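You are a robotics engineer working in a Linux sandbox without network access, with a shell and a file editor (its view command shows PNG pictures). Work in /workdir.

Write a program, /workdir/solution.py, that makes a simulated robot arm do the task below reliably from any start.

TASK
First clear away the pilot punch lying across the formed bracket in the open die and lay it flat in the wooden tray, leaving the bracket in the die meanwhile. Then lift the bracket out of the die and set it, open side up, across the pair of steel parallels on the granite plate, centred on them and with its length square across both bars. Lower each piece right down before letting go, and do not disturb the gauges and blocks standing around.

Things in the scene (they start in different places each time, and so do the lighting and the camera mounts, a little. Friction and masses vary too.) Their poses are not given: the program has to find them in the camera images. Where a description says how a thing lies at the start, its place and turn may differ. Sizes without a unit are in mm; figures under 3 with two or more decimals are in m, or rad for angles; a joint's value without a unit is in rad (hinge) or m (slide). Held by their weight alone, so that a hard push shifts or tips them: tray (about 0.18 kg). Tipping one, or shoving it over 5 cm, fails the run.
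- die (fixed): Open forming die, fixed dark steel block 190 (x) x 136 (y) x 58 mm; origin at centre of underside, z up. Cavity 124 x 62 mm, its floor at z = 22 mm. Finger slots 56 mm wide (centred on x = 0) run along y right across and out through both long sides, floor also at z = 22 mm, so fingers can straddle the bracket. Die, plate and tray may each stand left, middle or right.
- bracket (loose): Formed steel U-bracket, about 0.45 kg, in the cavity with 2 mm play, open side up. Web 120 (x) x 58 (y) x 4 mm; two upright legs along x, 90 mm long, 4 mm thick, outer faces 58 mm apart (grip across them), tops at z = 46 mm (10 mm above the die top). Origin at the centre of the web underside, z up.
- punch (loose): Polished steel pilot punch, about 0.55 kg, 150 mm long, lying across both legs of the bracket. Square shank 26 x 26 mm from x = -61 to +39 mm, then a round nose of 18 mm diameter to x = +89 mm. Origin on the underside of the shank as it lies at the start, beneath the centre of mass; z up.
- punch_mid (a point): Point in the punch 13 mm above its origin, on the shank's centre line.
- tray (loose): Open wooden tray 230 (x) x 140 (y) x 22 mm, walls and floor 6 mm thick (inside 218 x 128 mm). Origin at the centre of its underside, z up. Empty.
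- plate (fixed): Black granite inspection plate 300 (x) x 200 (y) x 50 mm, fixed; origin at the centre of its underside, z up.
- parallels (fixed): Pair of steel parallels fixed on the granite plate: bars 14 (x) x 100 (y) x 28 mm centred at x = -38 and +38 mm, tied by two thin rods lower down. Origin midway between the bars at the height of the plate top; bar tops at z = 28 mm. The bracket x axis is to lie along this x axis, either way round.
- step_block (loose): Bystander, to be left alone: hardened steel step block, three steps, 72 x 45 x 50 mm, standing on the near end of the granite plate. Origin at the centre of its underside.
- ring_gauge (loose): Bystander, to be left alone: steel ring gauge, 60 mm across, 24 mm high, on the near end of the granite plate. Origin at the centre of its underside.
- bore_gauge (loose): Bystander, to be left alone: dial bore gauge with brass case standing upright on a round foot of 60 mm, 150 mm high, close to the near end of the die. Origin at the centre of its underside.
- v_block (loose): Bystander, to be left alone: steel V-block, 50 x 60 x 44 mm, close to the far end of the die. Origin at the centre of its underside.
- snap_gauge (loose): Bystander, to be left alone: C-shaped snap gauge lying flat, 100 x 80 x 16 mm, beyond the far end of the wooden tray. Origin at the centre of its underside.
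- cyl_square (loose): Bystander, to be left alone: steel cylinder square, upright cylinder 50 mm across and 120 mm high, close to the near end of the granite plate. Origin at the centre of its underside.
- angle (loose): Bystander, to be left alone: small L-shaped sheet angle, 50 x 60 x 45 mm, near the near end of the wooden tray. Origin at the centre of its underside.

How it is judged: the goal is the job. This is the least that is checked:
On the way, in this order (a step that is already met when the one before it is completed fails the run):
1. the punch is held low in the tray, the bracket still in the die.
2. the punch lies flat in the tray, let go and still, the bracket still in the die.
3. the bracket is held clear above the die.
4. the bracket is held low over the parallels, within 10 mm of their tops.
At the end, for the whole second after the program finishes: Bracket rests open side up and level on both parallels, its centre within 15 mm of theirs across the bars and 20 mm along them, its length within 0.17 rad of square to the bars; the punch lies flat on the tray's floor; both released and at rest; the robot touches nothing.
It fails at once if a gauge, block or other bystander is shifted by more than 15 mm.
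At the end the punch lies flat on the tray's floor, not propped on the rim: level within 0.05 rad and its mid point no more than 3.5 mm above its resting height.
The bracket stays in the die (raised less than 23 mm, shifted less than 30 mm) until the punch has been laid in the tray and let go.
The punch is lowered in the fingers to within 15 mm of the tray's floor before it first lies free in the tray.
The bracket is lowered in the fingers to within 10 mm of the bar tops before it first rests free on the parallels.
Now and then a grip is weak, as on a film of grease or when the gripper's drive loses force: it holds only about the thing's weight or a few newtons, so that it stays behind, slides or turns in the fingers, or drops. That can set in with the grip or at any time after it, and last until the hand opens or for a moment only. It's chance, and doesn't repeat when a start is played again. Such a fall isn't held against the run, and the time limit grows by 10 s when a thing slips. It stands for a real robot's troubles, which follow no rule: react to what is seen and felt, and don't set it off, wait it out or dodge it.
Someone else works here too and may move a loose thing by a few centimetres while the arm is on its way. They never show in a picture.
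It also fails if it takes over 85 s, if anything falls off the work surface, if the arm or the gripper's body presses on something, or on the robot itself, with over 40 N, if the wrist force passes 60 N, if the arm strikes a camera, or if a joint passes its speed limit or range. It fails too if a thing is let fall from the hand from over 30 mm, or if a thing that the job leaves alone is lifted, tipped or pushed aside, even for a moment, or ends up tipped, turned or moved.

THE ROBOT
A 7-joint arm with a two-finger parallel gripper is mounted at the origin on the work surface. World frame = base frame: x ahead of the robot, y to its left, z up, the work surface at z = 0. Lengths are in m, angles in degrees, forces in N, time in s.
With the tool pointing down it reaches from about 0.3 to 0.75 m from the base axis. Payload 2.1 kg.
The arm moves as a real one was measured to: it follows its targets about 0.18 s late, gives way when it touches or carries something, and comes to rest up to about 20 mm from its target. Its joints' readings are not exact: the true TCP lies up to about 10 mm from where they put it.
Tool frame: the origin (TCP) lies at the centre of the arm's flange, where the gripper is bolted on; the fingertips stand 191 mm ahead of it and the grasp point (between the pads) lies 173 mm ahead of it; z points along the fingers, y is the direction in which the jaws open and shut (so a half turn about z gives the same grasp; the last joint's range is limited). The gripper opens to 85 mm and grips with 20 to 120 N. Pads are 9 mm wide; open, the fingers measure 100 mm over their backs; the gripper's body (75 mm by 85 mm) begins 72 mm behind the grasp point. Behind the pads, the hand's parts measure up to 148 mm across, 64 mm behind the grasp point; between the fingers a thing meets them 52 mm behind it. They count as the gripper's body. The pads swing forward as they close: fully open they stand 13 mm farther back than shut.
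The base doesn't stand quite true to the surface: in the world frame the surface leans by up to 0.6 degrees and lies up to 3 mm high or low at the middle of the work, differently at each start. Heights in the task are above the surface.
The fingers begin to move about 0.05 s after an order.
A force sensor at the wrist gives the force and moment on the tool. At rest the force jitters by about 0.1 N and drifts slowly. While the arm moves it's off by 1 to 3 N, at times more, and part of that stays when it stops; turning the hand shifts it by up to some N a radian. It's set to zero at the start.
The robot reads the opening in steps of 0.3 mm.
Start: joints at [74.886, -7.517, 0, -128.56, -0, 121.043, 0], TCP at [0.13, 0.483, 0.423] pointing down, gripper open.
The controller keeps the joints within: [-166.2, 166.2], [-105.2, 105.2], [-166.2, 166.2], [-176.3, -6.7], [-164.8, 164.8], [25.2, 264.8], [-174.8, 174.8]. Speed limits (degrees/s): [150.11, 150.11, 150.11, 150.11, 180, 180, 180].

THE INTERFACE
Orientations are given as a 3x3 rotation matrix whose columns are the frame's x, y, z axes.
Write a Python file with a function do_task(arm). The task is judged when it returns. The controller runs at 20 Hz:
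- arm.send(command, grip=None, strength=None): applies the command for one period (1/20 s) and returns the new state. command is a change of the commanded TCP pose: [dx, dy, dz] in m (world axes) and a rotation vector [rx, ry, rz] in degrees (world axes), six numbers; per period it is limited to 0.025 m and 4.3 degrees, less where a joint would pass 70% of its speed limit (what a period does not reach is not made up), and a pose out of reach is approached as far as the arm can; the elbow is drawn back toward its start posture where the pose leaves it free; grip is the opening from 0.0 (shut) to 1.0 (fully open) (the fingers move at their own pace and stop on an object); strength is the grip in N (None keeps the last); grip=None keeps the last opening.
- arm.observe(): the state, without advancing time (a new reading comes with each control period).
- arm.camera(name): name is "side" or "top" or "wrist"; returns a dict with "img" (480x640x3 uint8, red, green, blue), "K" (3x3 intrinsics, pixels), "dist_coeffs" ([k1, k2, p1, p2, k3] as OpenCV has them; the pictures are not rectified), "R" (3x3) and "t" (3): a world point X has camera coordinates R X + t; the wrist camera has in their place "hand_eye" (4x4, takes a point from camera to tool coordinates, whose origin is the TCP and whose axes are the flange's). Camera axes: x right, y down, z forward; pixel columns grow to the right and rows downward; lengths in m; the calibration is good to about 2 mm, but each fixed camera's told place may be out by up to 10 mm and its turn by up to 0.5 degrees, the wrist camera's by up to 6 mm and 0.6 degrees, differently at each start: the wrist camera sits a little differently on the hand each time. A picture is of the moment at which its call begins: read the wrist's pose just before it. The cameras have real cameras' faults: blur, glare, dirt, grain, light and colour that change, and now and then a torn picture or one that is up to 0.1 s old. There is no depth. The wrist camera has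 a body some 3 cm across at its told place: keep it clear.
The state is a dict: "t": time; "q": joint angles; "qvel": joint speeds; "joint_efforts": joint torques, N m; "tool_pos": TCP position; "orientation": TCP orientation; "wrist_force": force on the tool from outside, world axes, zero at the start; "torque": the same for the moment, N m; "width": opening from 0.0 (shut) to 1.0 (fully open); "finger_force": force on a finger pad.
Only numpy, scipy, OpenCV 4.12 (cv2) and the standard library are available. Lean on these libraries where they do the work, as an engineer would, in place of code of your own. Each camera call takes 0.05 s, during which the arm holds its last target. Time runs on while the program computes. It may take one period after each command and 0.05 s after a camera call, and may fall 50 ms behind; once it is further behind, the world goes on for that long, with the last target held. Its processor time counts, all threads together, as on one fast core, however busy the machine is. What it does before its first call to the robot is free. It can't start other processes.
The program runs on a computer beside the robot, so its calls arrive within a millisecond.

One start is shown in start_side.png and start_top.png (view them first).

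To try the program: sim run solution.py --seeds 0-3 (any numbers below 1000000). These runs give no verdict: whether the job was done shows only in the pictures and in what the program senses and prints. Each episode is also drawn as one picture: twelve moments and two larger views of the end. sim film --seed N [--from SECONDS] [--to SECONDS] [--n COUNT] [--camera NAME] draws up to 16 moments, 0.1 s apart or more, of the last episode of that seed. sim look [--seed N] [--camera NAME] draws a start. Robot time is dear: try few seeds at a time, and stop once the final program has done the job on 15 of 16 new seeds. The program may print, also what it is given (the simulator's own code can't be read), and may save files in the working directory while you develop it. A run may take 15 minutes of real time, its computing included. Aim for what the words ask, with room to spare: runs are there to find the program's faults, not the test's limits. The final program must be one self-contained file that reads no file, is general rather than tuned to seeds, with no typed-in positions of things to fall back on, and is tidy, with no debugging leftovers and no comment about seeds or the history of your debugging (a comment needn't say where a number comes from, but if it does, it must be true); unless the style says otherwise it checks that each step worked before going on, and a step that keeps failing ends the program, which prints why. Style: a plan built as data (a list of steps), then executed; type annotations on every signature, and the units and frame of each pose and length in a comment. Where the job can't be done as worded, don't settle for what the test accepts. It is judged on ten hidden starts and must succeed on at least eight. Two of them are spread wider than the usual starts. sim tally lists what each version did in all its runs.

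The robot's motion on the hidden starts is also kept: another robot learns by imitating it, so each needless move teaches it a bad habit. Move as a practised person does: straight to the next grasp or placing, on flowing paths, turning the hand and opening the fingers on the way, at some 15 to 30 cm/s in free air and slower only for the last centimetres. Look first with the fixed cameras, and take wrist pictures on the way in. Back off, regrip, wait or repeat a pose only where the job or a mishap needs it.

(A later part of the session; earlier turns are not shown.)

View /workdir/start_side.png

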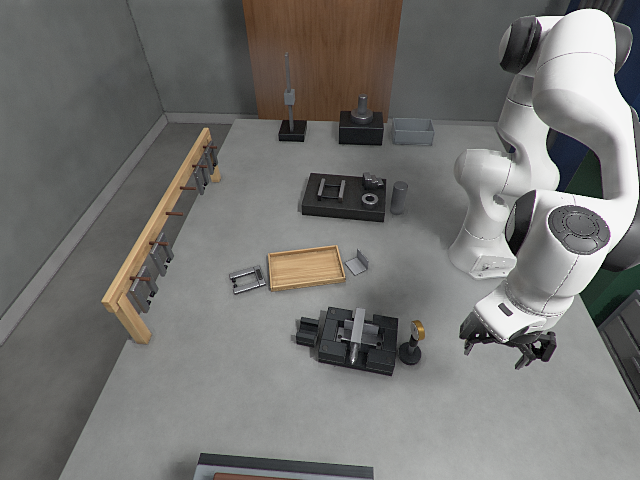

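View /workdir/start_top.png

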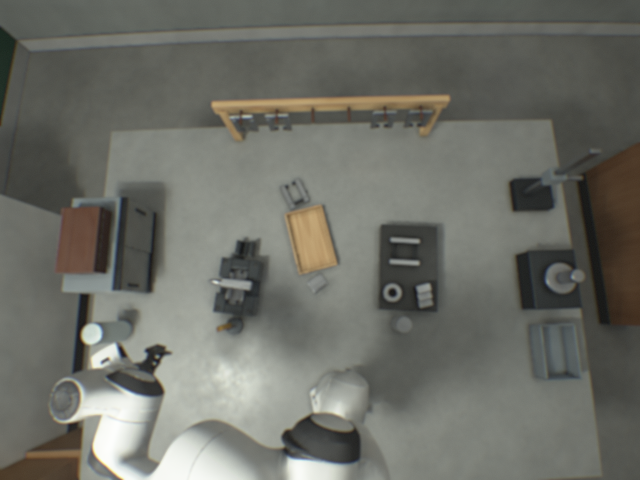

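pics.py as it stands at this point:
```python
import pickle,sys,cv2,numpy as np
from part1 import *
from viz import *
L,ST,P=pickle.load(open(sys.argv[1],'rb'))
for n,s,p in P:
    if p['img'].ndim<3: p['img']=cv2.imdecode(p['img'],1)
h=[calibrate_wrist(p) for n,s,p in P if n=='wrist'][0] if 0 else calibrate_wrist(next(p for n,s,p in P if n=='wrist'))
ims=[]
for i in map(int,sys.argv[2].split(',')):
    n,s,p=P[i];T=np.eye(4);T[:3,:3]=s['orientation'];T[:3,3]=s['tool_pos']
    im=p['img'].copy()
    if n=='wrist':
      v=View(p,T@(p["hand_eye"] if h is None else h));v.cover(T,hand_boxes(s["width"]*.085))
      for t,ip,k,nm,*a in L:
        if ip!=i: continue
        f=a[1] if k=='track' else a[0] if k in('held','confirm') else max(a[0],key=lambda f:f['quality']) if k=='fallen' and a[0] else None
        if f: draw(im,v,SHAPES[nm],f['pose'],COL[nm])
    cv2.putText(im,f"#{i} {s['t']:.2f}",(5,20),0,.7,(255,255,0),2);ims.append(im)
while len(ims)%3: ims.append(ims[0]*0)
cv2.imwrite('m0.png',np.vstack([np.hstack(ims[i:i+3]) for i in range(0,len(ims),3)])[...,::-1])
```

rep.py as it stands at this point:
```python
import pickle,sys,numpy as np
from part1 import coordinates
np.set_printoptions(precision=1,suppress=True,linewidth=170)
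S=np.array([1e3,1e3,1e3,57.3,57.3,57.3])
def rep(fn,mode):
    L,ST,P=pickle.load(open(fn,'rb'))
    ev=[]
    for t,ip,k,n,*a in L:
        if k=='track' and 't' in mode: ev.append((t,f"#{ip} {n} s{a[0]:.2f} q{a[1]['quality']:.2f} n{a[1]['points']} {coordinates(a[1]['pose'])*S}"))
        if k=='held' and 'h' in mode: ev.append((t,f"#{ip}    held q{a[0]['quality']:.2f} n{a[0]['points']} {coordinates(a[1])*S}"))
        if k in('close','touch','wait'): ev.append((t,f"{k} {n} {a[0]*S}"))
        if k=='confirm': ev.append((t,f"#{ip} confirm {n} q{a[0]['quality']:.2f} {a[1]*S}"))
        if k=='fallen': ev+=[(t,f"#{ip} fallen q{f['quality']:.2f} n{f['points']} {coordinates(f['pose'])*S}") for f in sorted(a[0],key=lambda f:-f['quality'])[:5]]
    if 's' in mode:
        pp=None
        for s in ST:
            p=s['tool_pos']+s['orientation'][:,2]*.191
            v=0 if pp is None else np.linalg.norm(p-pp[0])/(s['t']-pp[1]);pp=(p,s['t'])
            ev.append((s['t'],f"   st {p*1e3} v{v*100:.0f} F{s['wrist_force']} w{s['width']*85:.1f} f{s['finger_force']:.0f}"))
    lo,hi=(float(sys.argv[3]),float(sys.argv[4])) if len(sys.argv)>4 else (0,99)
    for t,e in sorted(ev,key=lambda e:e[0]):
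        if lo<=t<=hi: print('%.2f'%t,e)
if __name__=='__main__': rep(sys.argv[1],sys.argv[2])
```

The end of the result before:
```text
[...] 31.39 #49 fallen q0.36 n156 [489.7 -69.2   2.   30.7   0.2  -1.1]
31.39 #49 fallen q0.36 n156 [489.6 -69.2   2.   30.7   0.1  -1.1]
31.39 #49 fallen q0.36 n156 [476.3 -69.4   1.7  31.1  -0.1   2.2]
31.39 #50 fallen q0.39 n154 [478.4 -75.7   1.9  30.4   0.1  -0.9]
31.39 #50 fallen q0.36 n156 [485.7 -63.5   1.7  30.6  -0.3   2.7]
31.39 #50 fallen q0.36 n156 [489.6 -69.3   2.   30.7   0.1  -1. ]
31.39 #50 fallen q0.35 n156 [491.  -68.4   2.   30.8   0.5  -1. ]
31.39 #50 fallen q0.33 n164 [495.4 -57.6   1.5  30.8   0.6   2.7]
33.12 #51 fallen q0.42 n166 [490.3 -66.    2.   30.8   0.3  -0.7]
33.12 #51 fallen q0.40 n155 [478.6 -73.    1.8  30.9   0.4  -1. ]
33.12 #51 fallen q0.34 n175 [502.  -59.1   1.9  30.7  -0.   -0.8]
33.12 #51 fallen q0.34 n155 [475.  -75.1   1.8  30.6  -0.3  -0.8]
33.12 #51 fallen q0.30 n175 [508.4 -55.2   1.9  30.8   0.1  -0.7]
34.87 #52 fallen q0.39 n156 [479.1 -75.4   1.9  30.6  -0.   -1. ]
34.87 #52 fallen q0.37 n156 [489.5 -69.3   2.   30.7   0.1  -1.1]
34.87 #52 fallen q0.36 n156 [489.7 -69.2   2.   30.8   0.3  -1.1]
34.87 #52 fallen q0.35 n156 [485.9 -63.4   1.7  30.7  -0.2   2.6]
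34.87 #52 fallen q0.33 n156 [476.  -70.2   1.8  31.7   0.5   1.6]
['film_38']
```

```bash
cd /workdir; python3 pics.py runs/r21911866.pkl 35,36,38; cp m0.png a.png; python3 pics.py runs/r21912517.pkl 41,42,43; cp m0.png b.png;  python3 pics.py runs/r21912962.pkl 24,25,33; python3 -c "
import cv2,numpy as np
cv2.imwrite('m0.png',np.vstack([cv2.imread(f) for f in('a.png','b.png','m0.png')]))"; python3 rep.py runs/r21912962.pkl s 11.3 13.6 | awk 'NR%2==0'; python3 rep.py runs/r21912962.pkl t 9.4 11.9; python3 rep.py runs/r21912517.pkl s 20.2 20.9; python3 rep.py runs/r21911866.pkl s 5.9 6.7
```

View /workdir/m0.png

View /workdir/pics/film_38_14.png

```text
11.38    st [497.1 158.8  22.4] v4 F[-2.2 -0.7  4.6] w56.0 f2
11.47    st [500.2 160.4  23.2] v3 F[-0.5  0.1  0.7] w56.0 f0
11.57    st [501.6 161.3  22.6] v1 F[-1.2 -0.6  3.3] w56.0 f1
11.68    st [501.7 161.4  22.4] v0 F[-3.3 -1.9  8.7] w56.0 f4
11.78    st [501.7 161.4  22.4] v0 F[-3.6 -2.   9.7] w56.0 f5
11.88 close punch [-0.6  0.4 -8.2  0.1  0.2  0.2]
11.93    st [501.6 161.4  22.3] v0 F[-3.7 -2.  12. ] w56.0 f6
12.03    st [503.5 166.8  24.4] v8 F[-4.8  2.1 15.8] w42.7 f8
12.12    st [505.1 172.2  26.1] v5 F[-2.8  8.4 12.1] w27.8 f6
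12.22    st [506.  173.4  26.7] v0 F[-3.5  1.7 14.6] w22.3 f63
12.38    st [506.2 173.5  26.8] v0 F[-4.8  0.2 12.2] w22.3 f63
12.53    st [506.2 173.6  26.9] v0 F[-3.5  0.5  8.1] w22.3 f62
12.62    st [506.2 173.6  27.2] v0 F[-0.2  0.7 -3.4] w22.3 f60
12.78    st [504.9 172.2  30.6] v4 F[-0.5  0.1 -8.4] w22.3 f59
12.88    st [505.1 171.7  42.4] v15 F[-0.2  0.4 -7.2] w22.3 f59
13.03    st [509.4 172.8  57.2] v3 F[ 0.7  0.7 -4. ] w22.3 f59
13.18    st [504.7 170.9  50.6] v7 F[-0.1  0.2 -7.8] w22.3 f59
13.28    st [502.3 170.1  48.8] v1 F[-0.9 -0.  -7.3] w22.3 f59
13.43    st [504.1 170.7  52.3] v4 F[-0.6 -0.1 -8. ] w22.3 f59
13.57    st [508.8 172.3  66.9] v12 F[ 0.9 -0.1 -7.8] w22.3 f59
9.41 #25 tray s0.78 q0.96 n73 [505.2 119.1   5.5   2.3  -0.1  -0. ]
9.41 #25 fallen q0.77 n183 [502.4 157.4  10.8   3.7  -0.3   0.1]
9.41 #25 fallen q0.52 n194 [ 540.3  189.8   26.  -172.7    2.5   -0.1]
9.41 #25 fallen q0.51 n194 [ 538.5  176.2   22.1 -177.4  -11.3   -1.7]
9.41 #25 fallen q0.50 n172 [ 548.2  193.4   27.3 -175.    -0.2   -2.2]
9.41 #25 fallen q0.50 n194 [542.5 177.1  27.4 179.9 -15.4  -0.7]
9.82 #26 tray s0.78 q0.96 n73 [505.1 119.1   5.5   2.3  -0.   -0. ]
9.82 #26 punch s0.63 q0.76 n158 [502.4 157.4  10.8   3.8  -0.3   0.1]
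10.03 #27 tray s0.79 q0.96 n73 [505.1 119.2   5.5   2.3  -0.   -0. ]
10.03 #27 punch s0.65 q0.72 n158 [502.3 157.4  10.8   3.7  -0.3  -0. ]
10.22 #28 tray s0.85 q0.93 n81 [505.5 119.5   5.7   2.2  -0.1  -0. ]
10.22 #28 punch s0.65 q0.69 n152 [501.8 157.6  11.3   3.6  -0.2   0.1]
10.43 #29 tray s0.84 q0.91 n94 [505.4 120.4   6.7   2.2  -0.1  -0. ]
10.43 #29 punch s0.63 q0.68 n158 [501.6 158.3  12.5   3.4   0.    0. ]
10.62 #30 tray s0.80 q0.88 n74 [505.4 121.5   6.5   2.3  -0.1   0. ]
10.62 #30 punch s0.65 q0.80 n192 [502.  159.   11.7   3.8  -0.5  -1. ]
10.82 #31 tray s0.68 q0.80 n63 [504.7 123.    4.7   2.4  -0.1  -0. ]
10.82 #31 punch s0.68 q0.79 n176 [502.3 160.7  10.3   4.2  -2.1  -1.2]
11.03 #32 tray s0.73 q0.80 n52 [504.5 124.1   3.6   2.5  -0.   -0. ]
11.03 #32 punch s0.53 q0.74 n130 [501.  161.8   9.7   4.5  -0.7  -1.1]
11.88 close punch [-0.6  0.4 -8.2  0.1  0.2  0.2]
20.23    st [ 567.1 -295.   190.6] v33 F[ 1.1 -0.7 -3.2] w56.2 f68
20.28    st [ 564.3 -279.6  188.6] v31 F[ 2.4  0.9 -0.9] w56.2 f66
20.33    st [ 561.4 -264.9  186.8] v30 F[ 1.3  0.3 -4. ] w56.2 f64
20.38    st [ 558.1 -251.   185.6] v29 F[ 0.4  1.  -3.8] w56.8 f48
20.43    st [ 554.6 -237.7  185. ] v27 F[ 0.6  0.5 -4. ] w56.8 f35
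20.48    st [ 551.  -225.1  185.6] v26 F[-0.2  0.6 -1.9] w61.5 f0
20.53    st [ 547.8 -212.9  187.7] v26 F[ 0.4 -0.2 -0.6] w61.8 f0
20.58    st [ 544.6 -200.7  190.5] v26 F[ 0.8  0.3 -0.6] w61.8 f0
20.63    st [ 541.4 -188.3  193.3] v26 F[ 0.4 -1.1  0.9] w61.8 f0
20.68    st [ 538.3 -175.5  195.8] v27 F[ 0.9 -0.4  0.1] w56.0 f0
20.73    st [ 535.3 -162.4  197.4] v27 F[0.3 0.2 0.4] w48.5 f0
20.78    st [ 532.5 -149.   198. ] v27 F[-0.6 -0.2  0.1] w41.1 f0
20.83    st [ 529.8 -135.6  197.6] v27 F[-0.2  1.   0.7] w46.9 f0
20.88    st [ 527.4 -123.9  196.6] v24 F[ 0.2  2.  -0.2] w54.3 f0
5.94    st [591.1 -32.2  78.3] v27 F[ 1.   0.5 -5.1] w23.7 f60
6.04    st [591.6 -29.8  54. ] v24 F[ 1.1  0.8 -7. ] w23.7 f60
6.09    st [591.  -29.3  44.6] v19 F[ 0.5  0.8 -7.4] w23.7 f60
6.14    st [590.9 -29.1  37.3] v14 F[ 0.2  0.8 -2.1] w28.1 f0
6.19    st [591.9 -29.2  33.3] v8 F[ 0.4  0.8 -1.3] w28.7 f0
6.24    st [593.  -30.3  31.7] v4 F[ 0.3  1.4 -1.4] w28.7 f1
6.29    st [593.1 -30.4  30.9] v2 F[-0.   0.7 -0.6] w28.7 f0
6.34    st [593.8 -30.5  30.9] v1 F[-4.4  1.5  9.5] w23.2 f37
6.39 touch punch [ -6.3  -0.3 -19.7   0.7   0.2  -0. ]
6.39    st [594.2 -31.1  31.1] v1 F[-2.8  2.5 12. ] w21.5 f64
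6.44    st [594.2 -31.1  31. ] v0 F[-2.2  0.9  8.1] w21.5 f63
6.49    st [594.3 -31.1  31.1] v0 F[-0.8  0.3  2.4] w21.5 f62
6.54    st [594.3 -31.1  31. ] v0 F[-0.   0.2 -0.9] w27.6 f0
6.59    st [594.5 -30.8  31.3] v1 F[0.5 0.3 0.2] w35.0 f0
6.64 #20 confirm punch q0.34 [ 5.7 -2.1 24.7  0.1 -0.6  0.1]
6.64    st [594.8 -30.5  31.9] v2 F[ 0.2  0.3 -0. ] w42.5 f0
```

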